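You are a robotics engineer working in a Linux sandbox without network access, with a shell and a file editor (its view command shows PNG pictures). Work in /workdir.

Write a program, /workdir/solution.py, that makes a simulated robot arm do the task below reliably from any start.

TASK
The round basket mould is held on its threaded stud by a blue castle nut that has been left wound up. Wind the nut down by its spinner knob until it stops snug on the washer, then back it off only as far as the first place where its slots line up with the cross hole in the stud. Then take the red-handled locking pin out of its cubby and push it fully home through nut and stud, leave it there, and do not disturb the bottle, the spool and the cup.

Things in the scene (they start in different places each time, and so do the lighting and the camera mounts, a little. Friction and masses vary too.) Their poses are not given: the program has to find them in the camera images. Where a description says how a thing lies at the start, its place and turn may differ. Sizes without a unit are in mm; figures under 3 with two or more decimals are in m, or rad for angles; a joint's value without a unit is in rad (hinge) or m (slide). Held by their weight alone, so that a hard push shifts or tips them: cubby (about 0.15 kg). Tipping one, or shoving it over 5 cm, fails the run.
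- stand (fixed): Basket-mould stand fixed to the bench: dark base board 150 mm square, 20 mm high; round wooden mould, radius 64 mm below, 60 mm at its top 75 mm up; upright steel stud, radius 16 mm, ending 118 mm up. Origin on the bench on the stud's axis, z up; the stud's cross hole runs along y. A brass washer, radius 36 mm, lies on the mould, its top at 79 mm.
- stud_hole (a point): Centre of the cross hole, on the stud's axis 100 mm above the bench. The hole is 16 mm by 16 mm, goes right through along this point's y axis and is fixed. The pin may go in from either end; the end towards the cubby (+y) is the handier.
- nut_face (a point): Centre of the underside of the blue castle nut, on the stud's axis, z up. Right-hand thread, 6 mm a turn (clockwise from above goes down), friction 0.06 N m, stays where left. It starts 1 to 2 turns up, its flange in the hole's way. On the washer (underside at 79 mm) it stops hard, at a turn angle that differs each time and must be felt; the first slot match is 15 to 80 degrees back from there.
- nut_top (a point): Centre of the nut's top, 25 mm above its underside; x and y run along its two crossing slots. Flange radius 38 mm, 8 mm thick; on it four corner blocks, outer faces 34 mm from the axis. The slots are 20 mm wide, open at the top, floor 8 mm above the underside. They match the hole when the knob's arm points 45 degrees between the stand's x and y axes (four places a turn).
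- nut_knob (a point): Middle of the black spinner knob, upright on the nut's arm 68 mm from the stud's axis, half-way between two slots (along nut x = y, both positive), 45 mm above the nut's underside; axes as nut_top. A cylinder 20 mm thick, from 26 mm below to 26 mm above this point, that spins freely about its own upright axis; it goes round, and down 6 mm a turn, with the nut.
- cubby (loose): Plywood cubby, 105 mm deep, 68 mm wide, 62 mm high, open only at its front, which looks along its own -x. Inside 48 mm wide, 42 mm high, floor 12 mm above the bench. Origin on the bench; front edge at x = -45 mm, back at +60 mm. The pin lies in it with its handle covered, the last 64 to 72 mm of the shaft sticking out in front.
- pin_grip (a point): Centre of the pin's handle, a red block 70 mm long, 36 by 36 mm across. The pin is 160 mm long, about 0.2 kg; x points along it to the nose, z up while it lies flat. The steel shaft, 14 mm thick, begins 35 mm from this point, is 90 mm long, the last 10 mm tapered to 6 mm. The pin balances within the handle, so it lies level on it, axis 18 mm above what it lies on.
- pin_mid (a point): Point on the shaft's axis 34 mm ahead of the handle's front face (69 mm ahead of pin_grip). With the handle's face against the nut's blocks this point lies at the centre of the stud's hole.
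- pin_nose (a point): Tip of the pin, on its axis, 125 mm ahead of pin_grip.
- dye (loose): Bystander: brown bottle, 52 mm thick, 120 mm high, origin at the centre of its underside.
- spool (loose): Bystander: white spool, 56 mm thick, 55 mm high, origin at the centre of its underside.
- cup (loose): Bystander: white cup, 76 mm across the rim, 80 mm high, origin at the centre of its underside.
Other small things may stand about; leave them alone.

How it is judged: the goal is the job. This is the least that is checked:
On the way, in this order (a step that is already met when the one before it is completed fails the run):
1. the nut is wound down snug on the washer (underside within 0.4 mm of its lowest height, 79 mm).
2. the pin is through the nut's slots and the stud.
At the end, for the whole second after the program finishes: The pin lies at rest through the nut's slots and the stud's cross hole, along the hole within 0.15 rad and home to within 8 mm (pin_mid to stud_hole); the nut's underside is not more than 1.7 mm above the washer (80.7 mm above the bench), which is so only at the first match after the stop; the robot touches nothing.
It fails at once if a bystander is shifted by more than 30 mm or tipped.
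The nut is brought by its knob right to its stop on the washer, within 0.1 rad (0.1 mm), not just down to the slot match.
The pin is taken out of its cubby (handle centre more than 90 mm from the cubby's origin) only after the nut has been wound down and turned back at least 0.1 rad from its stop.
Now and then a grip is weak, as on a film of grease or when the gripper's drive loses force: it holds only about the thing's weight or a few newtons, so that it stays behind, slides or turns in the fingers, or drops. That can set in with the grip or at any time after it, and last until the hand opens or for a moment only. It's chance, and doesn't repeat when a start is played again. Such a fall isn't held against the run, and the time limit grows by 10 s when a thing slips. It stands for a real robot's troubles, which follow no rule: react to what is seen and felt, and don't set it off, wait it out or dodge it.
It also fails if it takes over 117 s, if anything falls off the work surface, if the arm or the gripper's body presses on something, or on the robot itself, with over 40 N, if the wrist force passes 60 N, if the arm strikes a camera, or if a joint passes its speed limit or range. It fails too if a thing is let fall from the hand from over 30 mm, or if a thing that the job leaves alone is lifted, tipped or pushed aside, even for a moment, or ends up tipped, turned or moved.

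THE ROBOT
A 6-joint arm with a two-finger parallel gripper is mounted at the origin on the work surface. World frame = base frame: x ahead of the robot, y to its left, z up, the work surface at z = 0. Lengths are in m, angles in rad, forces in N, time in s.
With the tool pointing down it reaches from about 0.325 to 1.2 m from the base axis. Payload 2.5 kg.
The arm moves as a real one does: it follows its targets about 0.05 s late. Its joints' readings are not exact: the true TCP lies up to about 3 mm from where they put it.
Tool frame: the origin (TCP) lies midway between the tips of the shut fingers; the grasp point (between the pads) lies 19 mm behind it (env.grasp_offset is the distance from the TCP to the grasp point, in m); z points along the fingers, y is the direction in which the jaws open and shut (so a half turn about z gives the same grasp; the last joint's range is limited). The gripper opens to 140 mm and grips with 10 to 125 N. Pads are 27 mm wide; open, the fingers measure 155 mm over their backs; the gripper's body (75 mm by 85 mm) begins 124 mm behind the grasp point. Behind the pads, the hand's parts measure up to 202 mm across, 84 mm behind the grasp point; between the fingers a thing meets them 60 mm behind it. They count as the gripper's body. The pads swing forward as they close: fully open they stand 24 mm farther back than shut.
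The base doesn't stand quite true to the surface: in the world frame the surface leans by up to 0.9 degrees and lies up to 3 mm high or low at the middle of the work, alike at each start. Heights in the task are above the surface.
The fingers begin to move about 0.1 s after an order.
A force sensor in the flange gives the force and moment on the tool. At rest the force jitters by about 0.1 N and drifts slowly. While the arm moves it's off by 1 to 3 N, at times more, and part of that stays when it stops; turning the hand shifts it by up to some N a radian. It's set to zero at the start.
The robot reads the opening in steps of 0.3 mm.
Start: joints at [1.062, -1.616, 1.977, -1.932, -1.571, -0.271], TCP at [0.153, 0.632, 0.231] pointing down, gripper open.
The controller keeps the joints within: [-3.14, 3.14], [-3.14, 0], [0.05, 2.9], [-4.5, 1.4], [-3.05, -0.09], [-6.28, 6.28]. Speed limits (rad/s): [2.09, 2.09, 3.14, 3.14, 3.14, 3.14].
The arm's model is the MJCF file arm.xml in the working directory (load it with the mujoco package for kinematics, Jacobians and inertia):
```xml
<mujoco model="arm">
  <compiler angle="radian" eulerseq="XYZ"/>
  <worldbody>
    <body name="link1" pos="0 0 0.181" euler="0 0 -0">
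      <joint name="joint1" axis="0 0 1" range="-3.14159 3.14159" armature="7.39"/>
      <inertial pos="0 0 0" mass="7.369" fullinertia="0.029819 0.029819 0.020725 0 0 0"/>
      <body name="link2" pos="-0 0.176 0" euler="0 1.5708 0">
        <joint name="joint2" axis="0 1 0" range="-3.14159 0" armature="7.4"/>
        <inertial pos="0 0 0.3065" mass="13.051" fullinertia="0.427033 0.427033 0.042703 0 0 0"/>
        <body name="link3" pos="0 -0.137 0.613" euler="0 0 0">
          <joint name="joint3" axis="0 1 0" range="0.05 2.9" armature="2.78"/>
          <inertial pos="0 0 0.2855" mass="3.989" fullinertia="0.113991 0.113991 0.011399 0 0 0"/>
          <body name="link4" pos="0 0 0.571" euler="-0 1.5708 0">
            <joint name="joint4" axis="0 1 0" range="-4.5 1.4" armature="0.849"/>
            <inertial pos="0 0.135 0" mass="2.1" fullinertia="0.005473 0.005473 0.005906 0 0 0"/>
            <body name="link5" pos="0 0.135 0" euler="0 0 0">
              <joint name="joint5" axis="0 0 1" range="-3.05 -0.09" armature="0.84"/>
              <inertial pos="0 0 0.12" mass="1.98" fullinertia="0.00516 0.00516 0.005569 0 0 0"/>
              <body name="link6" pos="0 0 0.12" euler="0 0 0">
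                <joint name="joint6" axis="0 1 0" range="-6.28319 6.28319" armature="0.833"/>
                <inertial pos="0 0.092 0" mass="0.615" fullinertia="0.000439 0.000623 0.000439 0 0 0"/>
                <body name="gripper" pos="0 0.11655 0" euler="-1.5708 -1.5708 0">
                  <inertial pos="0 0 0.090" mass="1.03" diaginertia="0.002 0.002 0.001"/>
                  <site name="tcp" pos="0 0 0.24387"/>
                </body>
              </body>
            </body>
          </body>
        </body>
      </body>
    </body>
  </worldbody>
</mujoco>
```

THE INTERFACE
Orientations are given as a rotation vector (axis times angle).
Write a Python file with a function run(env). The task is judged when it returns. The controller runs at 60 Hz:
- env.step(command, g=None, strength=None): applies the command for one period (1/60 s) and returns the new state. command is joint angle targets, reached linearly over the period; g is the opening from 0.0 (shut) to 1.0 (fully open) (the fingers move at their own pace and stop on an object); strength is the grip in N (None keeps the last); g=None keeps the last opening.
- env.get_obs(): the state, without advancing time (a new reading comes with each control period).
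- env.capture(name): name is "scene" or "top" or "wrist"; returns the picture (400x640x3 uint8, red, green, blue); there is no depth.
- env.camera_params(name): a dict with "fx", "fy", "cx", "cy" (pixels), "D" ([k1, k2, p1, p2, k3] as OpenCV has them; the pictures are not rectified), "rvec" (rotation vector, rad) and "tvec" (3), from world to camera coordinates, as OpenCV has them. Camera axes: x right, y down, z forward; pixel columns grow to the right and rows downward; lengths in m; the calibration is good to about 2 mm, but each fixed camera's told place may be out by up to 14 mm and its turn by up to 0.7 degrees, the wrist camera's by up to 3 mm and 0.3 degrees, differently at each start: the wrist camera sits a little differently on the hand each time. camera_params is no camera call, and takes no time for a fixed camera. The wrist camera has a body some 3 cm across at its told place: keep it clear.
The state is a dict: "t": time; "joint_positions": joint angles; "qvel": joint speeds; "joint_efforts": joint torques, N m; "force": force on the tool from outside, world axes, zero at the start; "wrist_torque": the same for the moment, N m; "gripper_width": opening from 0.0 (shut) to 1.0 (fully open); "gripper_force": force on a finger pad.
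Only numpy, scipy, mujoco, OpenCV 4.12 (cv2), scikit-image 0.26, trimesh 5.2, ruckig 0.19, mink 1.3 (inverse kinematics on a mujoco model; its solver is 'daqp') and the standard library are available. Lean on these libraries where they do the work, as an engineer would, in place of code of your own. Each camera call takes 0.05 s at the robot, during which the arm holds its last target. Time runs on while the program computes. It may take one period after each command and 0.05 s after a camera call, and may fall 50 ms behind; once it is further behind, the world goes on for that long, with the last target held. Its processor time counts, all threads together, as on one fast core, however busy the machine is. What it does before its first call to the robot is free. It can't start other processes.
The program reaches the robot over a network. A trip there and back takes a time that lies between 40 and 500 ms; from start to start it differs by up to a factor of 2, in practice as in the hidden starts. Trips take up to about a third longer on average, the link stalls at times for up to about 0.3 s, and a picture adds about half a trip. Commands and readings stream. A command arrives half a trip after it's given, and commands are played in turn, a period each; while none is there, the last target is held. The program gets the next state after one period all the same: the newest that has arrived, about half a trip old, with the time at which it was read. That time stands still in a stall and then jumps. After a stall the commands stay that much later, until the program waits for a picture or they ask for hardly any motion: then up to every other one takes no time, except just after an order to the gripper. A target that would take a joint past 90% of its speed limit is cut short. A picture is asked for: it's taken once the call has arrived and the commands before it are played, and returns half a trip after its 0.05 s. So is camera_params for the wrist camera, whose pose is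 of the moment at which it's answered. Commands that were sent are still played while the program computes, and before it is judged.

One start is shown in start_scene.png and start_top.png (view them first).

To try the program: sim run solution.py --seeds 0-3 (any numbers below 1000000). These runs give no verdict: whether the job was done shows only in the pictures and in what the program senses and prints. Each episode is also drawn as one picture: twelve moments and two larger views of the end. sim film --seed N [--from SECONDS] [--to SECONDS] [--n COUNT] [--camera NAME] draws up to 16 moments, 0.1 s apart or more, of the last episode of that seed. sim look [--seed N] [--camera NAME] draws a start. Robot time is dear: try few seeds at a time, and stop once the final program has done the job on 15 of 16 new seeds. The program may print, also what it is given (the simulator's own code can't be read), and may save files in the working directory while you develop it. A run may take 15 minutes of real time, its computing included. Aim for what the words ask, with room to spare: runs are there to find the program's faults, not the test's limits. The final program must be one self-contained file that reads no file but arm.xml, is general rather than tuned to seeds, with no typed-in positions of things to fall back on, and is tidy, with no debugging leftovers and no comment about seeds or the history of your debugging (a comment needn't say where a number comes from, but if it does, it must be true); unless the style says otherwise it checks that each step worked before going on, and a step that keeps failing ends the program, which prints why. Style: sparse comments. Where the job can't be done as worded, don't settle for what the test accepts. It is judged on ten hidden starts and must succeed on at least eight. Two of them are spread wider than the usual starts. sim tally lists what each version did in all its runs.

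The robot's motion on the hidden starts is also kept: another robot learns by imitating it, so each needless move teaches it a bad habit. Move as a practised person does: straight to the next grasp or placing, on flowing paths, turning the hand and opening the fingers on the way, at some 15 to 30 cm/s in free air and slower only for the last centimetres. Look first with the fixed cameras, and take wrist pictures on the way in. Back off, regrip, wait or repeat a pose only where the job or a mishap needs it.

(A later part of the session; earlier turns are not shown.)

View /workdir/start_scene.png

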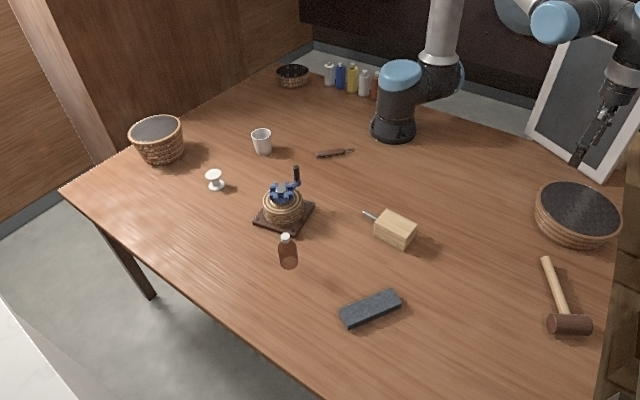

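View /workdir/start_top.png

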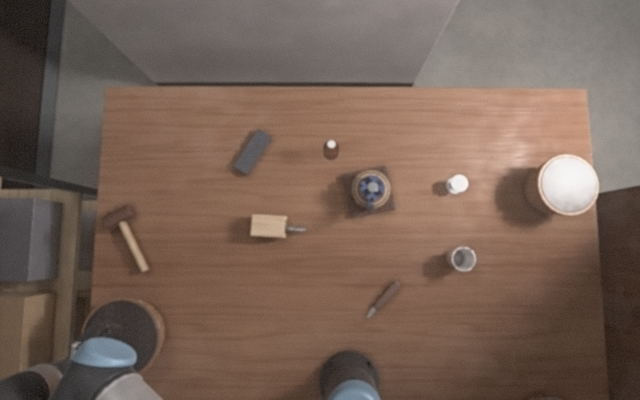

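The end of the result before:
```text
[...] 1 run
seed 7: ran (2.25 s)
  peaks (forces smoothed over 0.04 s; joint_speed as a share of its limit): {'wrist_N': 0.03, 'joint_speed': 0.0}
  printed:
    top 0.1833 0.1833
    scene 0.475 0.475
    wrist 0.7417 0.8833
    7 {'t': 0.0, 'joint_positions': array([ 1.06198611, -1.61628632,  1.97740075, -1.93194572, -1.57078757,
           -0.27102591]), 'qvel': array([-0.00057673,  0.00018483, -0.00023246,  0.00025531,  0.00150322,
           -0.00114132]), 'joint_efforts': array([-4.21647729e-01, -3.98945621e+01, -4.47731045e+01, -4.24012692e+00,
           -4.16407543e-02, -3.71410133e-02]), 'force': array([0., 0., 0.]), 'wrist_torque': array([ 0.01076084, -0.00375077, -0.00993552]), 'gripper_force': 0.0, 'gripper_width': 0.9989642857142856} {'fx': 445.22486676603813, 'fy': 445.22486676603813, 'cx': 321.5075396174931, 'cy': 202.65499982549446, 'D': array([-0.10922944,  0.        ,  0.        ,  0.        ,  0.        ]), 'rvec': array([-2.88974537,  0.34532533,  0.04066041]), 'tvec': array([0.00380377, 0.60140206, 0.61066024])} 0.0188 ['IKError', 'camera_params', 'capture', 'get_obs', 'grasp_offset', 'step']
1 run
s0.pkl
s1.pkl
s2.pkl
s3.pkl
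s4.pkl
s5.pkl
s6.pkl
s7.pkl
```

```bash
cd /workdir; cat > k.py <<'E'
import numpy as np, mujoco, pickle, cv2
from scipy.spatial.transform import Rotation as Ro
np.set_printoptions(precision=4,suppress=True,linewidth=160)
m=mujoco.MjModel.from_xml_path('arm.xml'); dd=mujoco.MjData(m)
def fk(q):
    dd.qpos[:]=q; mujoco.mj_kinematics(m,dd); return dd.site_xpos[0].copy(), dd.site_xmat[0].reshape(3,3).copy()
E
cat > a.py <<'E'
from k import *
tiles=[]
for i in range(8):
    d=pickle.load(open(f'data/s{i}.pkl','rb'))
    p,R=fk(d['obs']['joint_positions'])
    for n in ('top','scene','wrist'):
        c=d[n+'_p']; Rc=Ro.from_rotvec(c['rvec']).as_matrix(); pc=-Rc.T@c['tvec']
        if i<3: print(n,pc,Rc[2],c['fx'],c['cx'],c['cy'],c['D'])
    if i==0: print(p,R); print('cam in tool',R.T@(pc-p),'\n',R.T@Rc.T)
    tiles.append(np.hstack([cv2.resize(d['top'][110:290,200:480],None,fx=2.5,fy=2.5,interpolation=cv2.INTER_CUBIC),cv2.resize(d['scene'][120:300,200:480],None,fx=2.5,fy=2.5,interpolation=cv2.INTER_CUBIC)]))
cv2.imwrite('pics/a.png',np.vstack(tiles[:4])[...,::-1]);cv2.imwrite('pics/b.png',np.vstack(tiles[4:])[...,::-1])
E
python a.py
```

View /workdir/pics/a.png

View /workdir/pics/b.png

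```text
top [0.4504 0.057  1.2533] [ 0.0922  0.0007 -0.9957] 373.75290679098305 328.97312952132177 203.2382883668018 [-0.0194  0.      0.      0.      0.    ]
scene [1.1813 0.4918 0.8805] [-0.5817 -0.3961 -0.7104] 366.1355291532822 325.25891625636245 194.1797955625949 [-0.0711  0.      0.      0.      0.    ]
wrist [0.1675 0.7064 0.4555] [-0.0545 -0.224  -0.9731] 445.22486676603813 321.5075396174931 202.65499982549446 [-0.1092  0.      0.      0.      0.    ]
[0.1531 0.6317 0.2312] [[ 0.2355  0.9719 -0.    ]
 [ 0.9719 -0.2355 -0.    ]
 [-0.     -0.     -1.    ]]
cam in tool [ 0.076  -0.0037 -0.2243] 
 [[-0.0001 -0.9731 -0.2305]
 [ 1.     -0.0001 -0.0002]
 [ 0.0002 -0.2305  0.9731]]
top [0.4397 0.0807 1.2289] [ 0.0964 -0.0196 -0.9951] 373.75290679098305 328.97312952132177 203.2382883668018 [-0.0194  0.      0.      0.      0.    ]
scene [1.1689 0.5149 0.8733] [-0.5422 -0.4226 -0.7262] 366.1355291532822 325.25891625636245 194.1797955625949 [-0.0711  0.      0.      0.      0.    ]
wrist [0.1675 0.7064 0.4555] [-0.0545 -0.224  -0.9731] 445.22486676603813 321.5075396174931 202.65499982549446 [-0.1092  0.      0.      0.      0.    ]
top [0.4446 0.0482 1.2391] [ 0.093   0.0318 -0.9952] 373.75290679098305 328.97312952132177 203.2382883668018 [-0.0194  0.      0.      0.      0.    ]
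scene [1.1512 0.5245 0.8673] [-0.5605 -0.4182 -0.7148] 366.1355291532822 325.25891625636245 194.1797955625949 [-0.0711  0.      0.      0.      0.    ]
wrist [0.1675 0.7064 0.4555] [-0.0545 -0.224  -0.9731] 445.22486676603813 321.5075396174931 202.65499982549446 [-0.1092  0.      0.      0.      0.    ]
```

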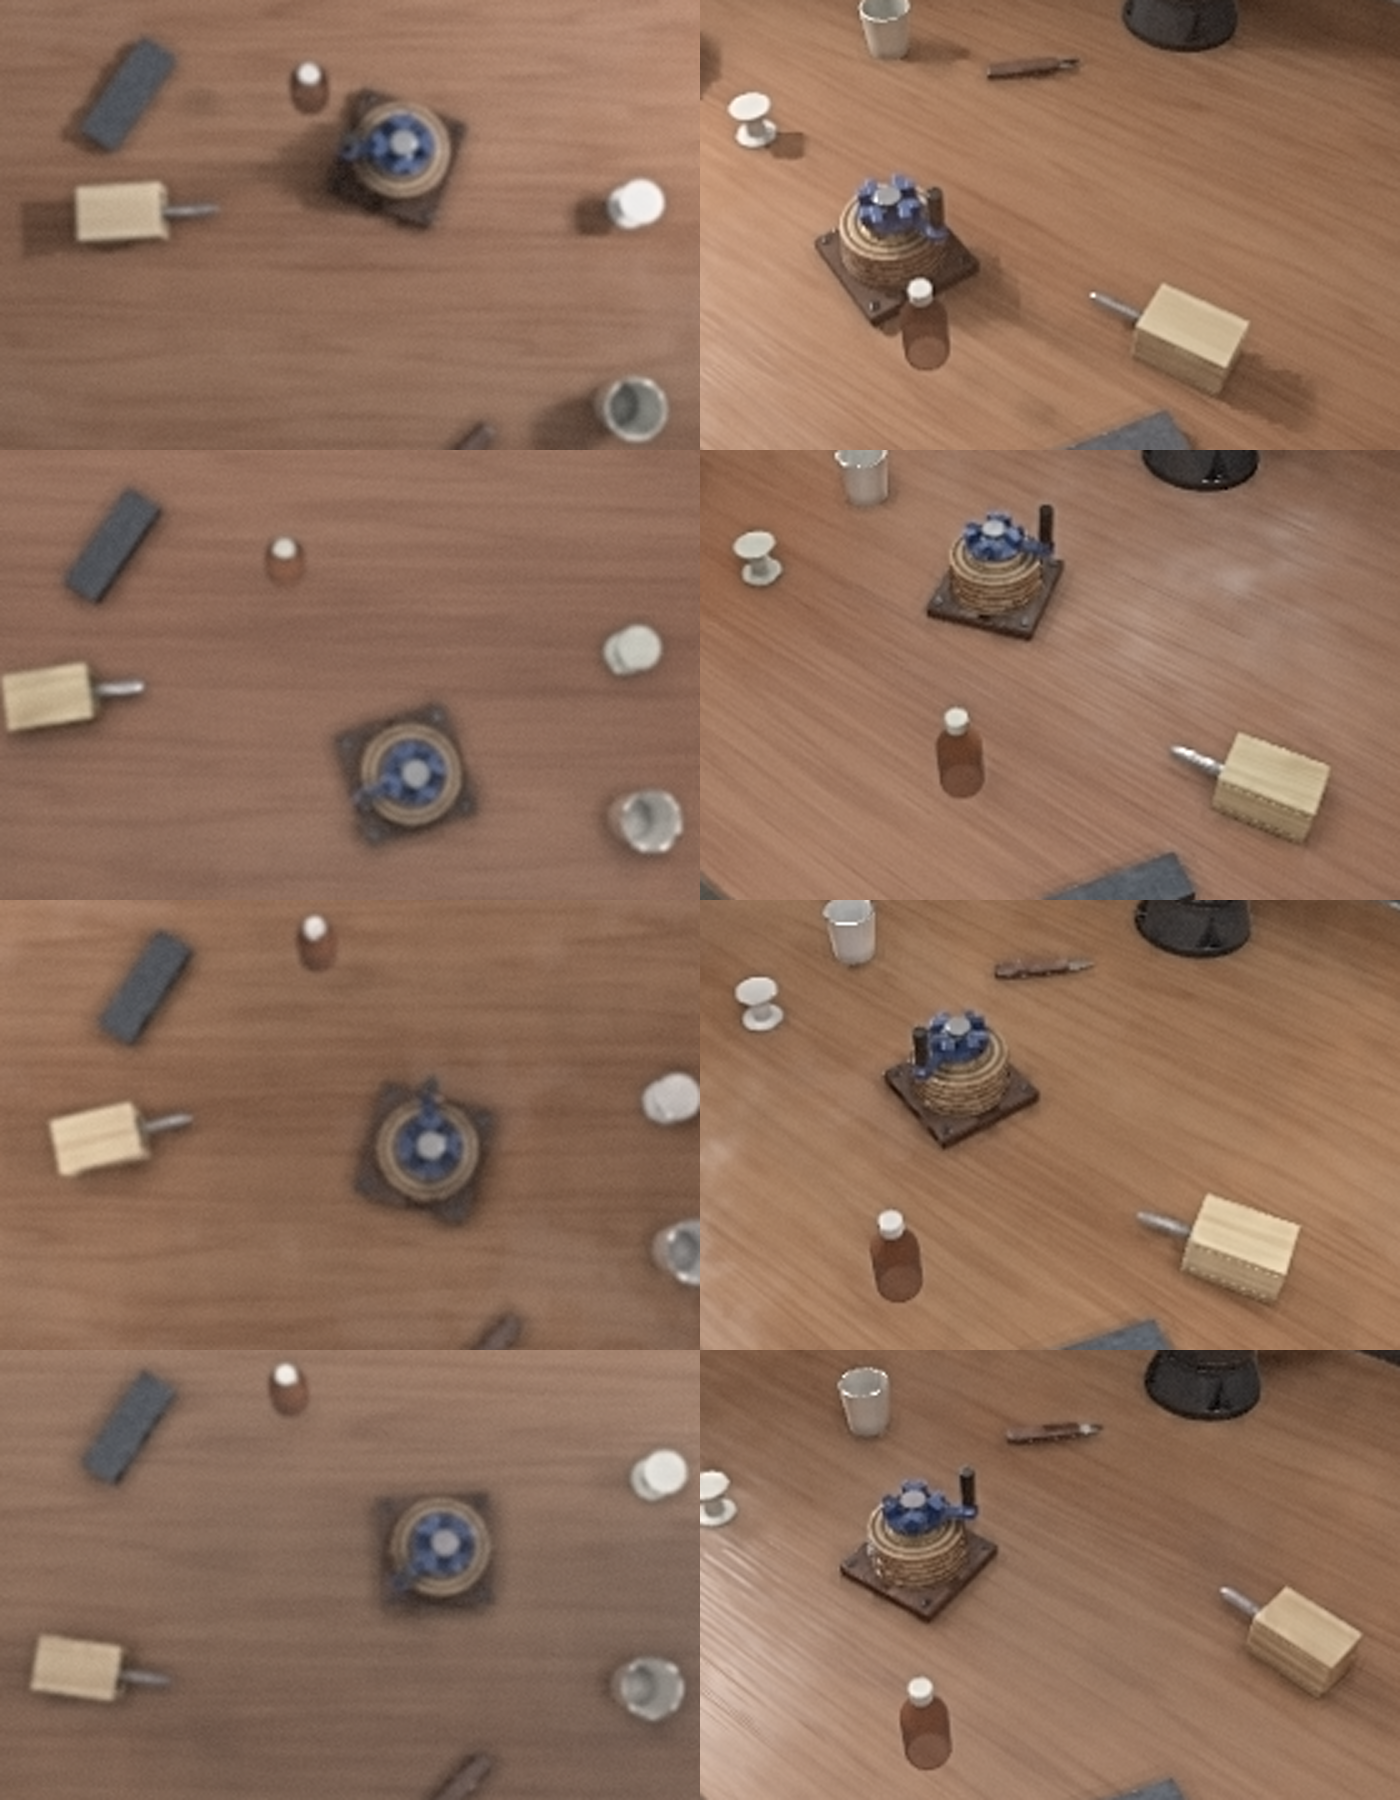

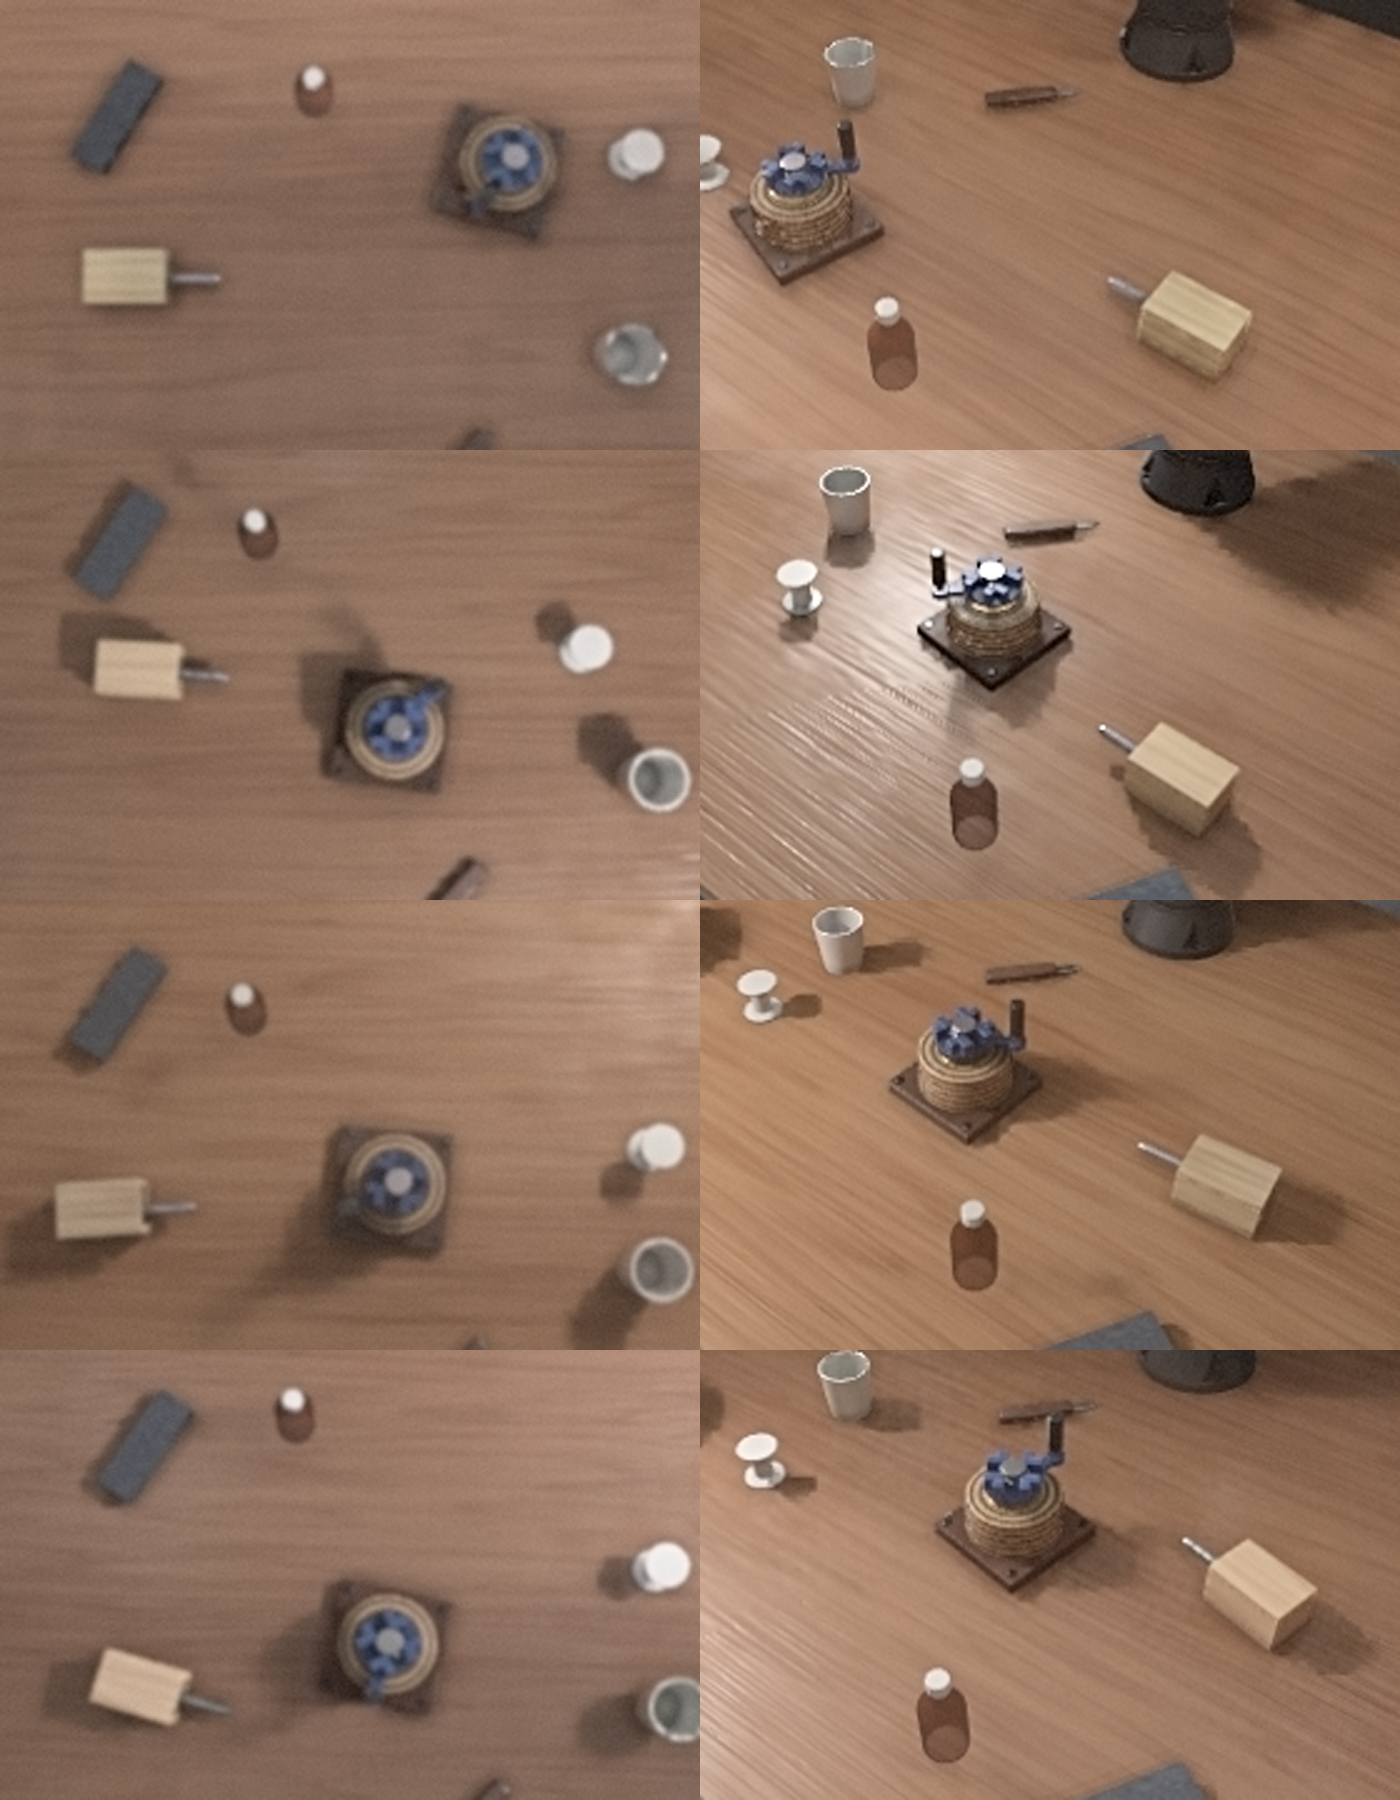

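```bash
cd /workdir; cat > core.py <<'E'
import cv2
import mujoco
import numpy as np
from ruckig import InputParameter, Ruckig, Trajectory
from scipy.interpolate import BSpline
from scipy.spatial.transform import Rotation

cv2.setNumThreads(1)
DT = 1 / 60
UP = np.array([0.0, 0.0, 1.0])

def wrap(a, period=2 * np.pi):
    return (a + period / 2) % period - period / 2

def heading(a):
    return np.array([np.cos(a), np.sin(a), 0.0])

def rot_z(a):
    c, s = np.cos(a), np.sin(a)
    return np.array([[c, -s, 0], [s, c, 0], [0, 0, 1.0]])

def hand_frame(yaw):
    return rot_z(yaw) @ np.diag([1.0, -1.0, -1.0])

class View:
    def __init__(self, image, params, R=None, origin=None):
        self.image = image
        self.f = np.array([params["fx"], params["fy"]])
        self.c = np.array([params["cx"], params["cy"]])
        self.D = np.array(params["D"], float)
        self.R = Rotation.from_rotvec(params["rvec"]).as_matrix() if R is None else R
        self.origin = -self.R.T @ params["tvec"] if origin is None else origin

    def project(self, points):
        p = (points - self.origin) @ self.R.T
        x, y = p[..., 0] / p[..., 2], p[..., 1] / p[..., 2]
        k1, k2, p1, p2, k3 = self.D
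        r2 = np.minimum(x * x + y * y, 2.0)
        k = 1 + r2 * (k1 + r2 * (k2 + r2 * k3))
        u = x * k + 2 * p1 * x * y + p2 * (r2 + 2 * x * x)
        v = y * k + 2 * p2 * x * y + p1 * (r2 + 2 * y * y)
        return np.stack([u, v], -1) * self.f + self.c

    def plan(self, corner, size, z, step):
        """The picture laid out on the level z; rows run along y and columns along x."""
        xs, ys = (corner[i] + np.arange(int(size[i] / step)) * step for i in (0, 1))
        grid = np.stack([*np.meshgrid(xs, ys), np.full((len(ys), len(xs)), z)], -1)
        uv = self.project(grid).astype(np.float32)
        return cv2.remap(self.image, uv, None, cv2.INTER_LINEAR, borderMode=cv2.BORDER_REPLICATE), grid

class Arm:
    def __init__(self, env, model):
        self.env, self.model, self.data = env, model, mujoco.MjData(model)
        self.obs = env.get_obs()
        self.q = np.array(self.obs["joint_positions"])
        self.pos, R = self.fk(self.q)
        self.yaw = np.arctan2(R[1, 0], R[0, 0])
        self.opening, self.strength = 0.14, 40
        self.lens = env.camera_params("wrist")
        told = View(None, self.lens)
        self.eye_R, self.eye_pos = told.R @ R, R.T @ (told.origin - self.pos)
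        self.log=[]

    def fk(self, q):
        self.data.qpos[:] = q
        mujoco.mj_kinematics(self.model, self.data)
        return self.data.site_xpos[0].copy(), self.data.site_xmat[0].reshape(3, 3).copy()

    def step(self, pos=None, yaw=None):
        self.pos = self.pos if pos is None else np.array(pos)
        self.yaw = self.yaw if yaw is None else yaw
        goal, J = hand_frame(self.yaw), np.zeros((6, 6))
        for _ in range(2):
            p, R = self.fk(self.q)
            mujoco.mj_comPos(self.model, self.data)
            mujoco.mj_jacSite(self.model, self.data, J[:3], J[3:], 0)
            error = np.r_[self.pos - p, 0.5 * np.cross(R.T, goal.T).sum(0)]
            self.q = self.q + np.linalg.solve(J.T @ J + 1e-7 * np.eye(6), J.T @ error)
        self.obs = o = self.env.step(self.q, self.opening / 0.14, self.strength)
        self.log.append(np.r_[o['t'],self.pos,self.fk(o['joint_positions'])[0],o['force'],o['wrist_torque'],o['gripper_width']*.14,o['gripper_force']])

    def wait(self,s):
        for _ in range(int(s*60)): self.step()

    def move(self, *points, yaw=None, speed=0.28):
        ctrl = np.array([self.pos, *points])
        k = min(len(ctrl) - 1, 2)
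        knots = np.r_[np.zeros(k), np.linspace(0, 1, len(ctrl) - k + 1), np.ones(k)]
        path = BSpline(knots, ctrl, k)(np.linspace(0, 1, 400))
        s = np.r_[0, np.cumsum(np.linalg.norm(np.diff(path, axis=0), axis=1))]
        yaw0 = self.yaw; turn = 0 if yaw is None else yaw - yaw0
        L=max(s[-1],abs(turn)*.15,1e-4)
        i=InputParameter(1); i.current_position=[0]; i.target_position=[L]; i.max_velocity=[speed]; i.max_acceleration=[.8]; i.max_jerk=[5]
        tr=Trajectory(1); Ruckig(1).calculate(i,tr)
        for t in np.arange(DT,tr.duration+DT,DT):
            u=tr.at_time(min(t,tr.duration))[0][0]/L
            self.step([np.interp(u*s[-1],s,path[:,j]) for j in range(3)], yaw0+turn*u)

    def look(self):
        image = self.env.capture("wrist")
        self.obs = self.env.get_obs()
        p, R = self.fk(self.obs["joint_positions"])
        return View(image, self.lens, self.eye_R @ R.T, p + R @ self.eye_pos)
E
cat > coarse.py <<'E'
from core import *
def lab(image):
    return cv2.cvtColor(image.astype(np.float32) / 255, cv2.COLOR_RGB2Lab)
def blueness(image):
    c = image.astype(np.float32)
    return (c[..., 2] - c[..., 0]) / (c.sum(-1) + 30)
def find_nut(top):
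    im,g=top.plan((0.3,-0.5),(0.65,1.1),0.1,0.003)
    b=np.clip(blueness(im),0,0.15)
    r=np.hypot(*np.mgrid[-22:23,-22:23])*.003
    k=((r>.018)&(r<.036)).astype(np.float32);k/=k.sum(); k2=((r>.046)&(r<.064)).astype(np.float32);k2/=k2.sum()
    s=cv2.filter2D(b,-1,k-k2)
    i=np.unravel_index(s.argmax(),s.shape)
    return g[i],s[i]
def find_cubby(top):
    im,g=top.plan((0.25,-0.3),(0.7,1.0),0.062,0.003)
    c=im.astype(np.float32); y=(2*c[...,1]-c[...,0]-c[...,2])/(c.sum(-1)+30)
    best=(-9,)
    X,Y=np.meshgrid(*[np.arange(-26,27)*.003]*2)
    L=lab(im); f=L[...,0]/3+(L[...,2]-L[...,1])
    for a in np.radians(np.arange(0,180,5)):
        u,v=X*np.cos(a)+Y*np.sin(a),Y*np.cos(a)-X*np.sin(a)
        d=np.maximum(abs(u)-.0525,abs(v)-.034)
        k=(d<0)/(d<0).sum()-((d>0)&(d<.012))/((d>0)&(d<.012)).sum()
        s=cv2.filter2D(f,-1,k.astype(np.float32)); i=np.unravel_index(s.argmax(),s.shape)
        if s[i]>best[0]: best=(s[i],g[i],a)
    return best
if __name__=='__main__':
    import pickle
    for i in range(8):
        d=pickle.load(open(f'data/s{i}.pkl','rb')); v=View(d['top'],d['top_p'])
        print(find_nut(v),find_cubby(v))
E
python coarse.py
cat > grab2.py <<'E'
import pickle,glob
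def run(env):
    model=mujoco.MjModel.from_xml_path('arm.xml')
    top=View(env.capture('top'),env.camera_params('top'))
    a=Arm(env,model)
    n,_=find_nut(top); _,c,ca=find_cubby(top)
    out={}
    def sv(k):
        a.wait(.1); v=a.look(); out[k]=dict(v.__dict__); out[k]['obs']=a.obs
    a.opening=.055
    a.move([n[0],n[1]+.06,.23],yaw=-np.pi/2); sv('stand')
    print(env.camera_params('wrist'),Rotation.from_matrix(out['stand']['R']).as_rotvec(),-out['stand']['R']@out['stand']['origin'])
    a.move([n[0],n[1]+.09,.17]); sv('stand2')
    d=heading(ca)
    a.opening=.045
    p=c-d*.05;a.move([p[0],p[1],.17],[p[0],p[1],.13],yaw=ca-np.pi); sv('cubby')
    p=c-d*.085;a.move([p[0],p[1],.09]); sv('cubby2')
    pickle.dump(out,open(f"data/w{len(glob.glob('data/w*.pkl'))}.pkl",'wb'))
    np.save('data/log.npy',a.log)
E
(cat core.py; sed '1d;/^if __name__/,$d' coarse.py; cat grab2.py) > t.py; sim run t.py --seeds 0; sim run t.py --seeds 5
```

```text
(array([ 0.669, -0.038,  0.1  ]), np.float32(0.10041237)) (np.float32(14.438743), array([0.589, 0.321, 0.062]), np.float64(1.6580627893946132))
(array([ 0.444, -0.053,  0.1  ]), np.float32(0.08502164)) (np.float32(17.305492), array([0.532, 0.402, 0.062]), np.float64(1.7453292519943295))
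(array([ 0.537, -0.044,  0.1  ]), np.float32(0.06884795)) (np.float32(15.492718), array([0.55 , 0.378, 0.062]), np.float64(1.8325957145940461))
(array([ 0.588, -0.104,  0.1  ]), np.float32(0.082555756)) (np.float32(13.835392), array([0.424, 0.363, 0.062]), np.float64(1.4835298641951802))
(array([ 0.651, -0.188,  0.1  ]), np.float32(0.08653544)) (np.float32(15.278514), array([0.523, 0.306, 0.062]), np.float64(1.5707963267948966))
(array([ 0.492, -0.044,  0.1  ]), np.float32(0.106907725)) (np.float32(13.955745), array([0.574, 0.288, 0.062]), np.float64(1.4835298641951802))
(array([ 0.507, -0.044,  0.1  ]), np.float32(0.03199923)) (np.float32(9.836367), array([0.469, 0.324, 0.062]), np.float64(1.6580627893946132))
(array([ 0.486, -0.008,  0.1  ]), np.float32(0.09752433)) (np.float32(14.461358), array([0.424, 0.303, 0.062]), np.float64(1.3089969389957472))
seed 0: ran (10.48 s, 0.23 s of it while the program computed)
  peaks (forces smoothed over 0.04 s; joint_speed as a share of its limit): {'wrist_N': 2.74, 'joint_speed': 0.26}
  printed:
    {'fx': 445.22486676603813, 'fy': 445.22486676603813, 'cx': 321.5075396174931, 'cy': 202.65499982549446, 'D': array([-0.10922944,  0.        ,  0.        ,  0.        ,  0.        ]), 'rvec': array([-1.22616909e-04, -3.12012480e+00, -3.64642210e-01]), 'tvec': array([ 0.67275027, -0.05225696,  0.45437151])} [-2.19101207e-04 -3.12014724e+00 -3.64597084e-01] [ 0.67275885 -0.05226471  0.4543829 ]
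seed 0 drawn, picture: /workdir/pics/film_9_0.png
1 run
seed 5: ran (9.91 s, 0.22 s of it while the program computed)
  peaks (forces smoothed over 0.04 s; joint_speed as a share of its limit): {'wrist_N': 5.14, 'joint_speed': 0.32}
  printed:
    {'fx': 445.22486676603813, 'fy': 445.22486676603813, 'cx': 321.5075396174931, 'cy': 202.65499982549446, 'D': array([-0.10922944,  0.        ,  0.        ,  0.        ,  0.        ]), 'rvec': array([-1.23637088e-04, -3.12012534e+00, -3.64641039e-01]), 'tvec': array([ 0.49574645, -0.04640751,  0.45579695])} [-2.20369053e-04 -3.12011710e+00 -3.64663622e-01] [ 0.49574506 -0.04641903  0.45576945]
seed 5 drawn, picture: /workdir/pics/film_10_5.png
1 run
```

```bash
cd /workdir; cat > a.py <<'E'
from k import *
for i in range(2):
    d=pickle.load(open(f'data/w{i}.pkl','rb'))
    t=[cv2.resize(d[k]['image'],None,fx=1.5,fy=1.5,interpolation=cv2.INTER_CUBIC) for k in d]
    cv2.imwrite(f'pics/{"ab"[i]}.png',np.vstack([np.hstack(t[:2]),np.hstack(t[2:])])[...,::-1])
E
python a.py
```

View /workdir/pics/a.png

View /workdir/pics/b.png

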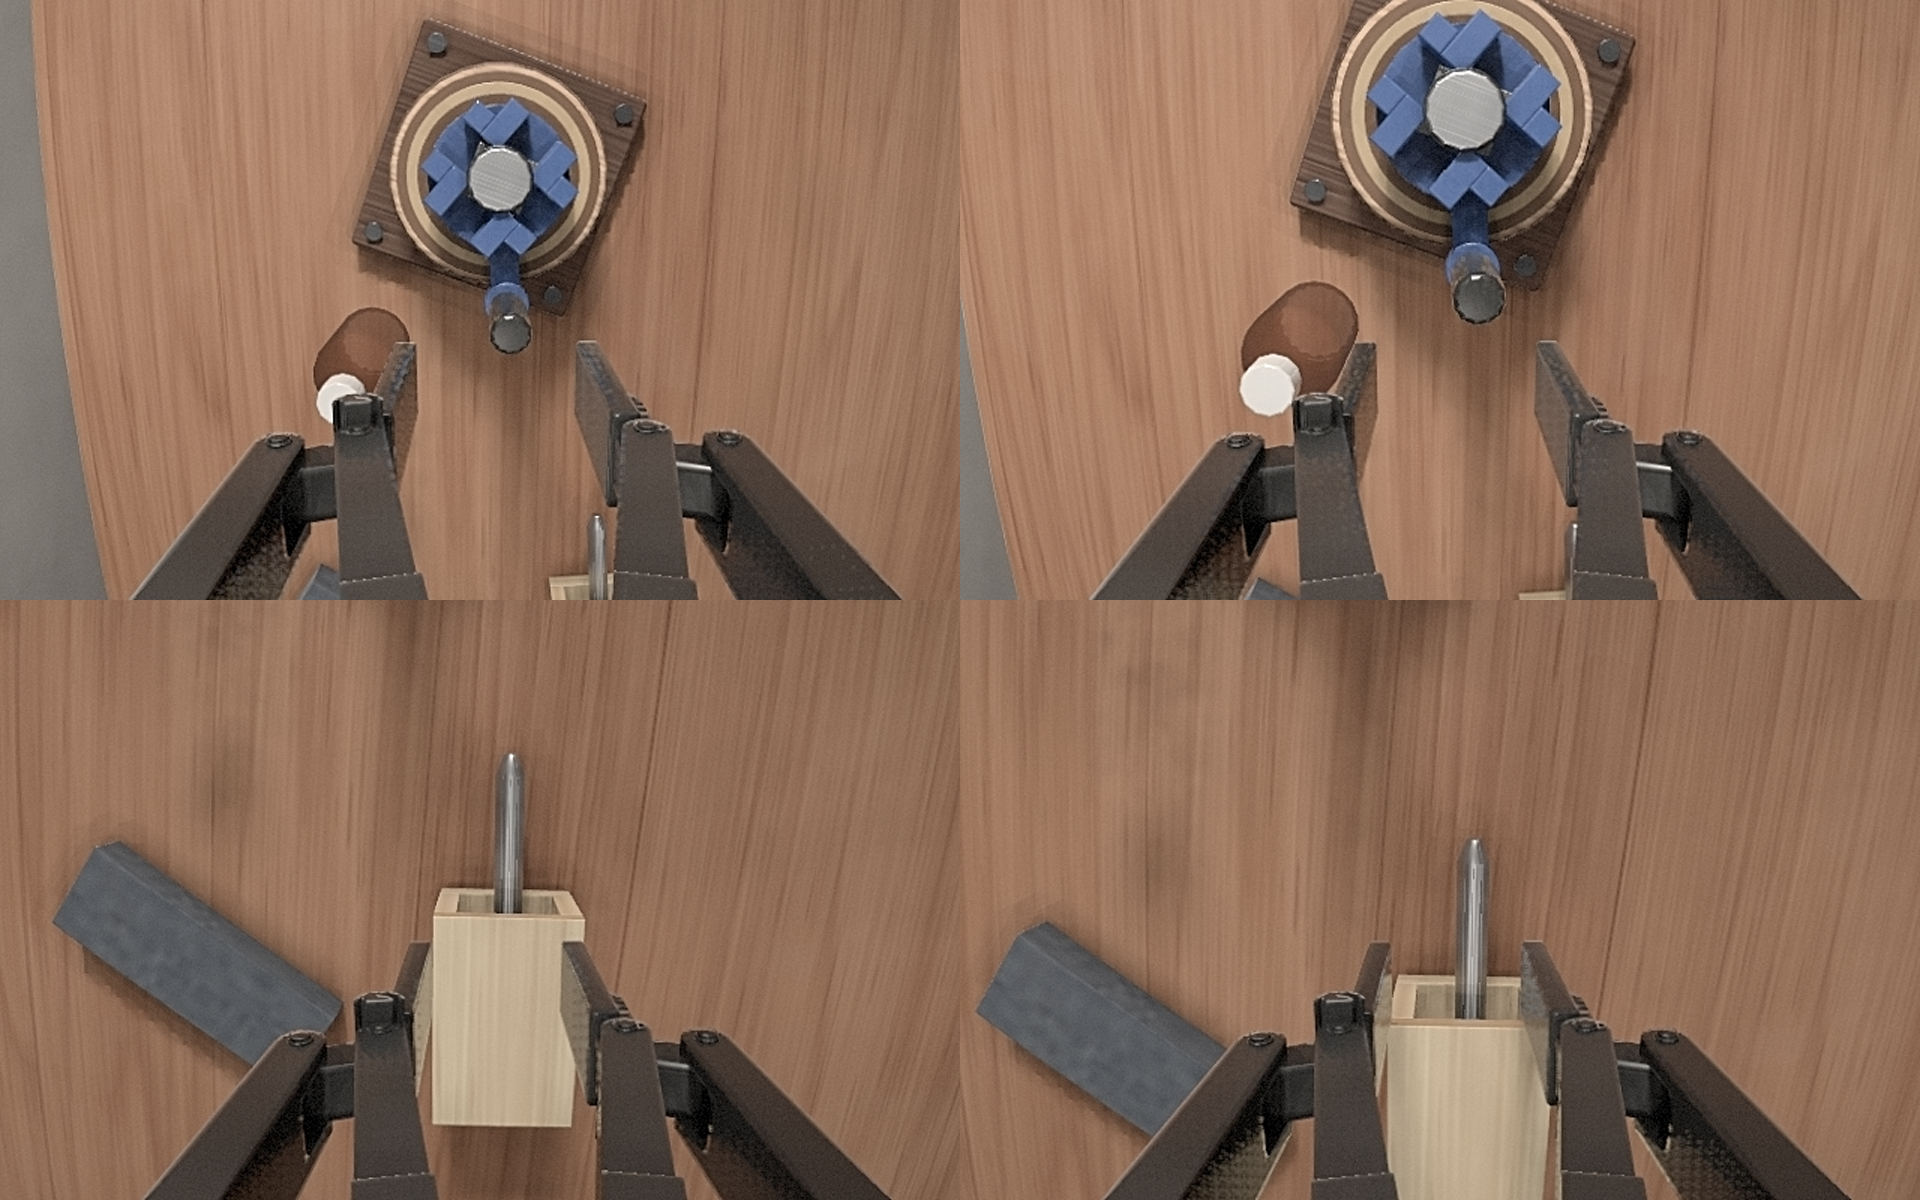

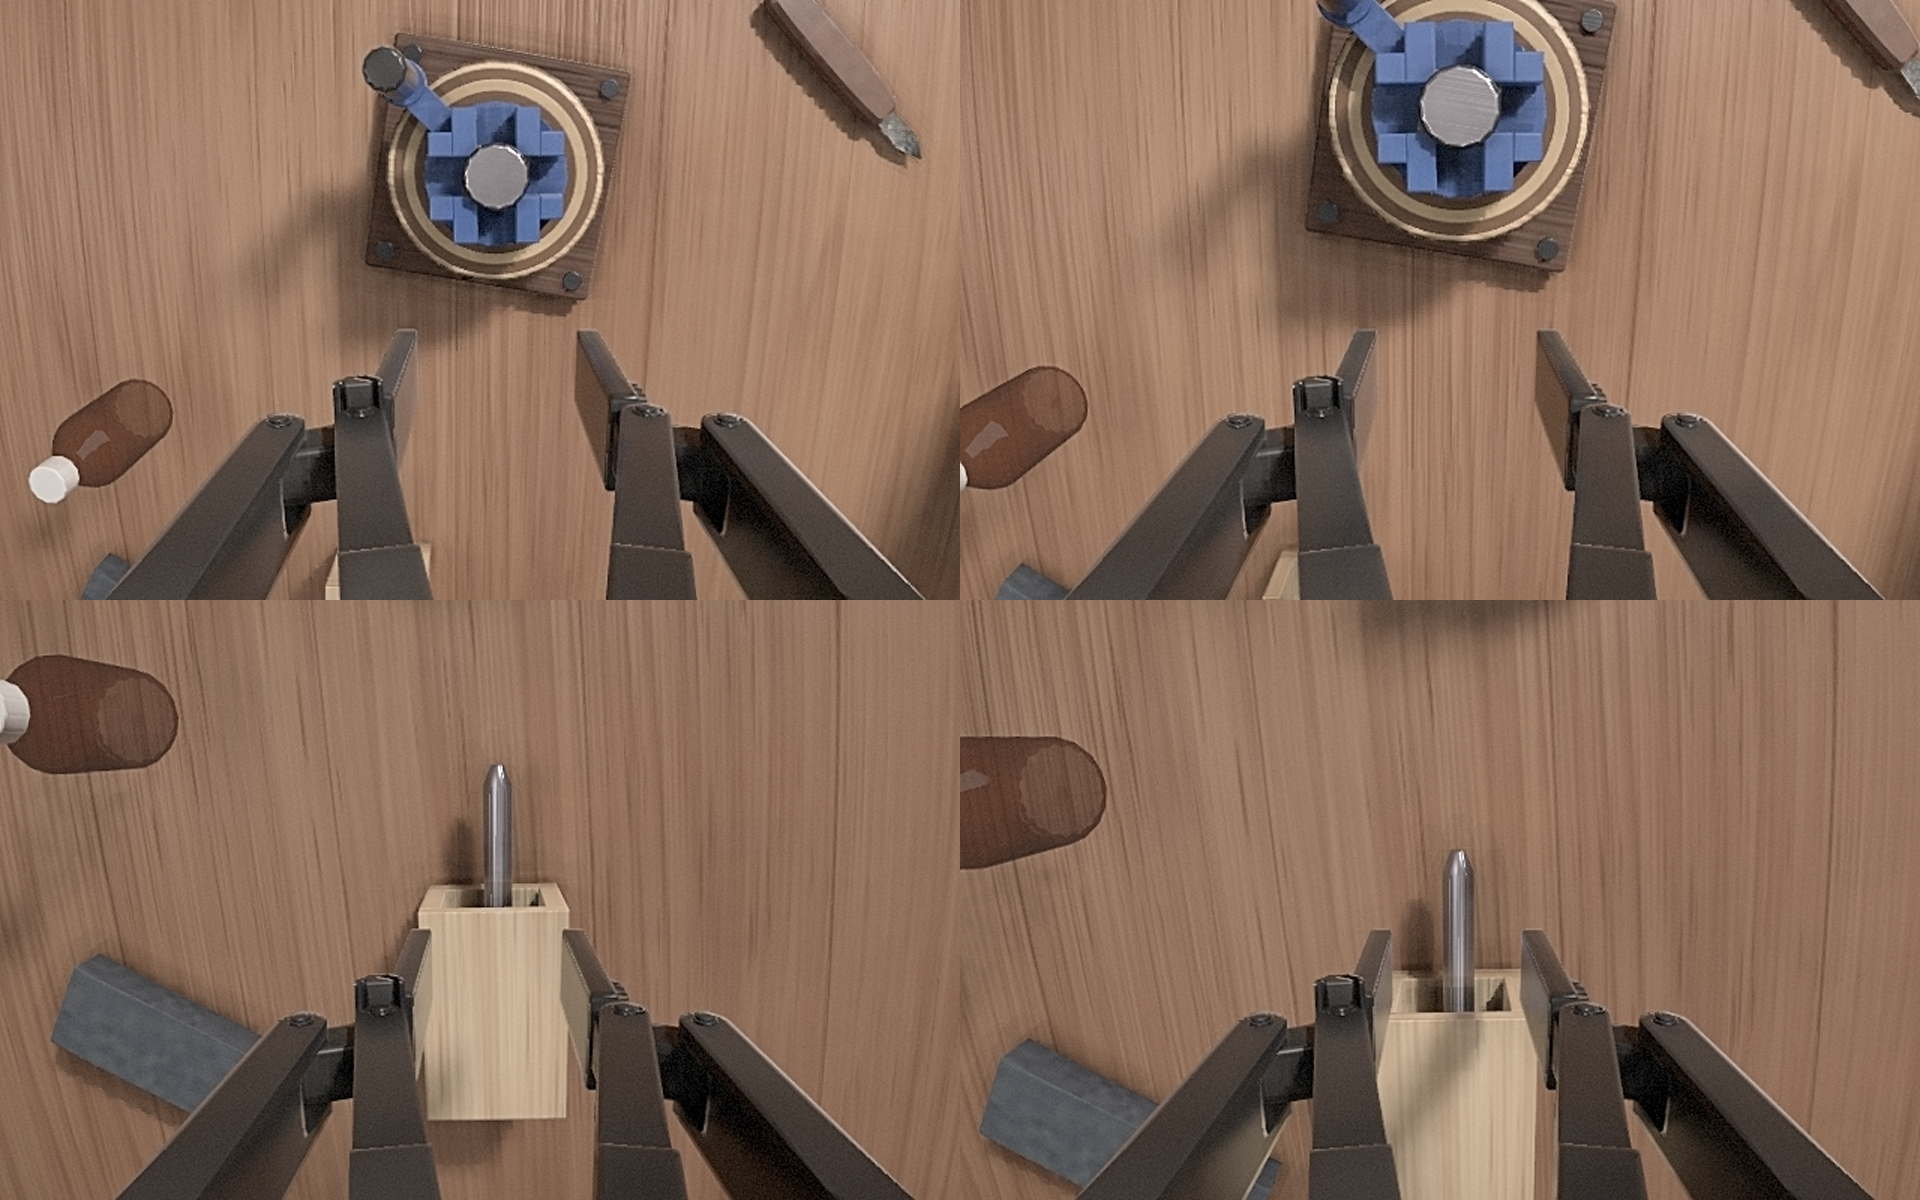

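```bash
cd /workdir; cat > a.py <<'E'
from k import *
from coarse import *
def V(d):
    v=View.__new__(View); v.__dict__.update(d); return v
d=pickle.load(open('data/w1.pkl','rb')); v=V(d['stand'])
n=np.array([.495,-.06])
T=[]
for z in (.02,.075,.112):
    im,g=v.plan(n-.1,(.2,.2),z,.00033); T.append(im[::-1])
F=[]
for i in range(4):
    s=pickle.load(open(f'data/s{i}.pkl','rb'))['wrist']
    F.append(np.hstack([cv2.resize(s[220:300,a:a+75],None,fx=3,fy=3,interpolation=cv2.INTER_CUBIC) for a in (130,460)]))
F=np.hstack(F);T=np.hstack(T)[:,:1800]
G=np.hstack([cv2.resize(pickle.load(open(f'data/w{i}.pkl','rb'))['stand']['image'][205:275,240:420],None,fx=5,fy=5,interpolation=cv2.INTER_CUBIC) for i in (0,1)])
cv2.imwrite('pics/a.png',np.vstack([T,F,G])[...,::-1])
print(d['stand']['obs'],d['cubby']['obs'])
E
python a.py
```

View /workdir/pics/a.png

```text
{'t': 4.1417, 'joint_positions': array([-0.3288, -1.9121,  2.2112, -1.8699, -1.5708,  1.2421]), 'qvel': array([-0.0002, -0.0011, -0.0008,  0.001 ,  0.0004,  0.0003]), 'joint_efforts': array([ -0.2264, -12.2932, -45.666 ,  -4.301 ,   0.0294,  -0.0308]), 'force': array([ 1.3937, -3.3827,  0.0505]), 'wrist_torque': array([-0.2117, -0.096 , -0.1449]), 'gripper_force': 0.0, 'gripper_width': 0.39236428571428567} {'t': 7.3583, 'joint_positions': array([ 0.1103, -1.5892,  2.1495, -2.1311, -1.5709,  1.7684]), 'qvel': array([-0.0007, -0.    ,  0.0006,  0.    , -0.0009, -0.0003]), 'joint_efforts': array([ -0.2555, -38.4527, -41.021 ,  -4.2633,  -0.0249,  -0.0196]), 'force': array([ 1.5372, -3.8915,  0.2124]), 'wrist_torque': array([-0.2434, -0.1008, -0.185 ]), 'gripper_force': 0.0, 'gripper_width': 0.3225571428571429}
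```

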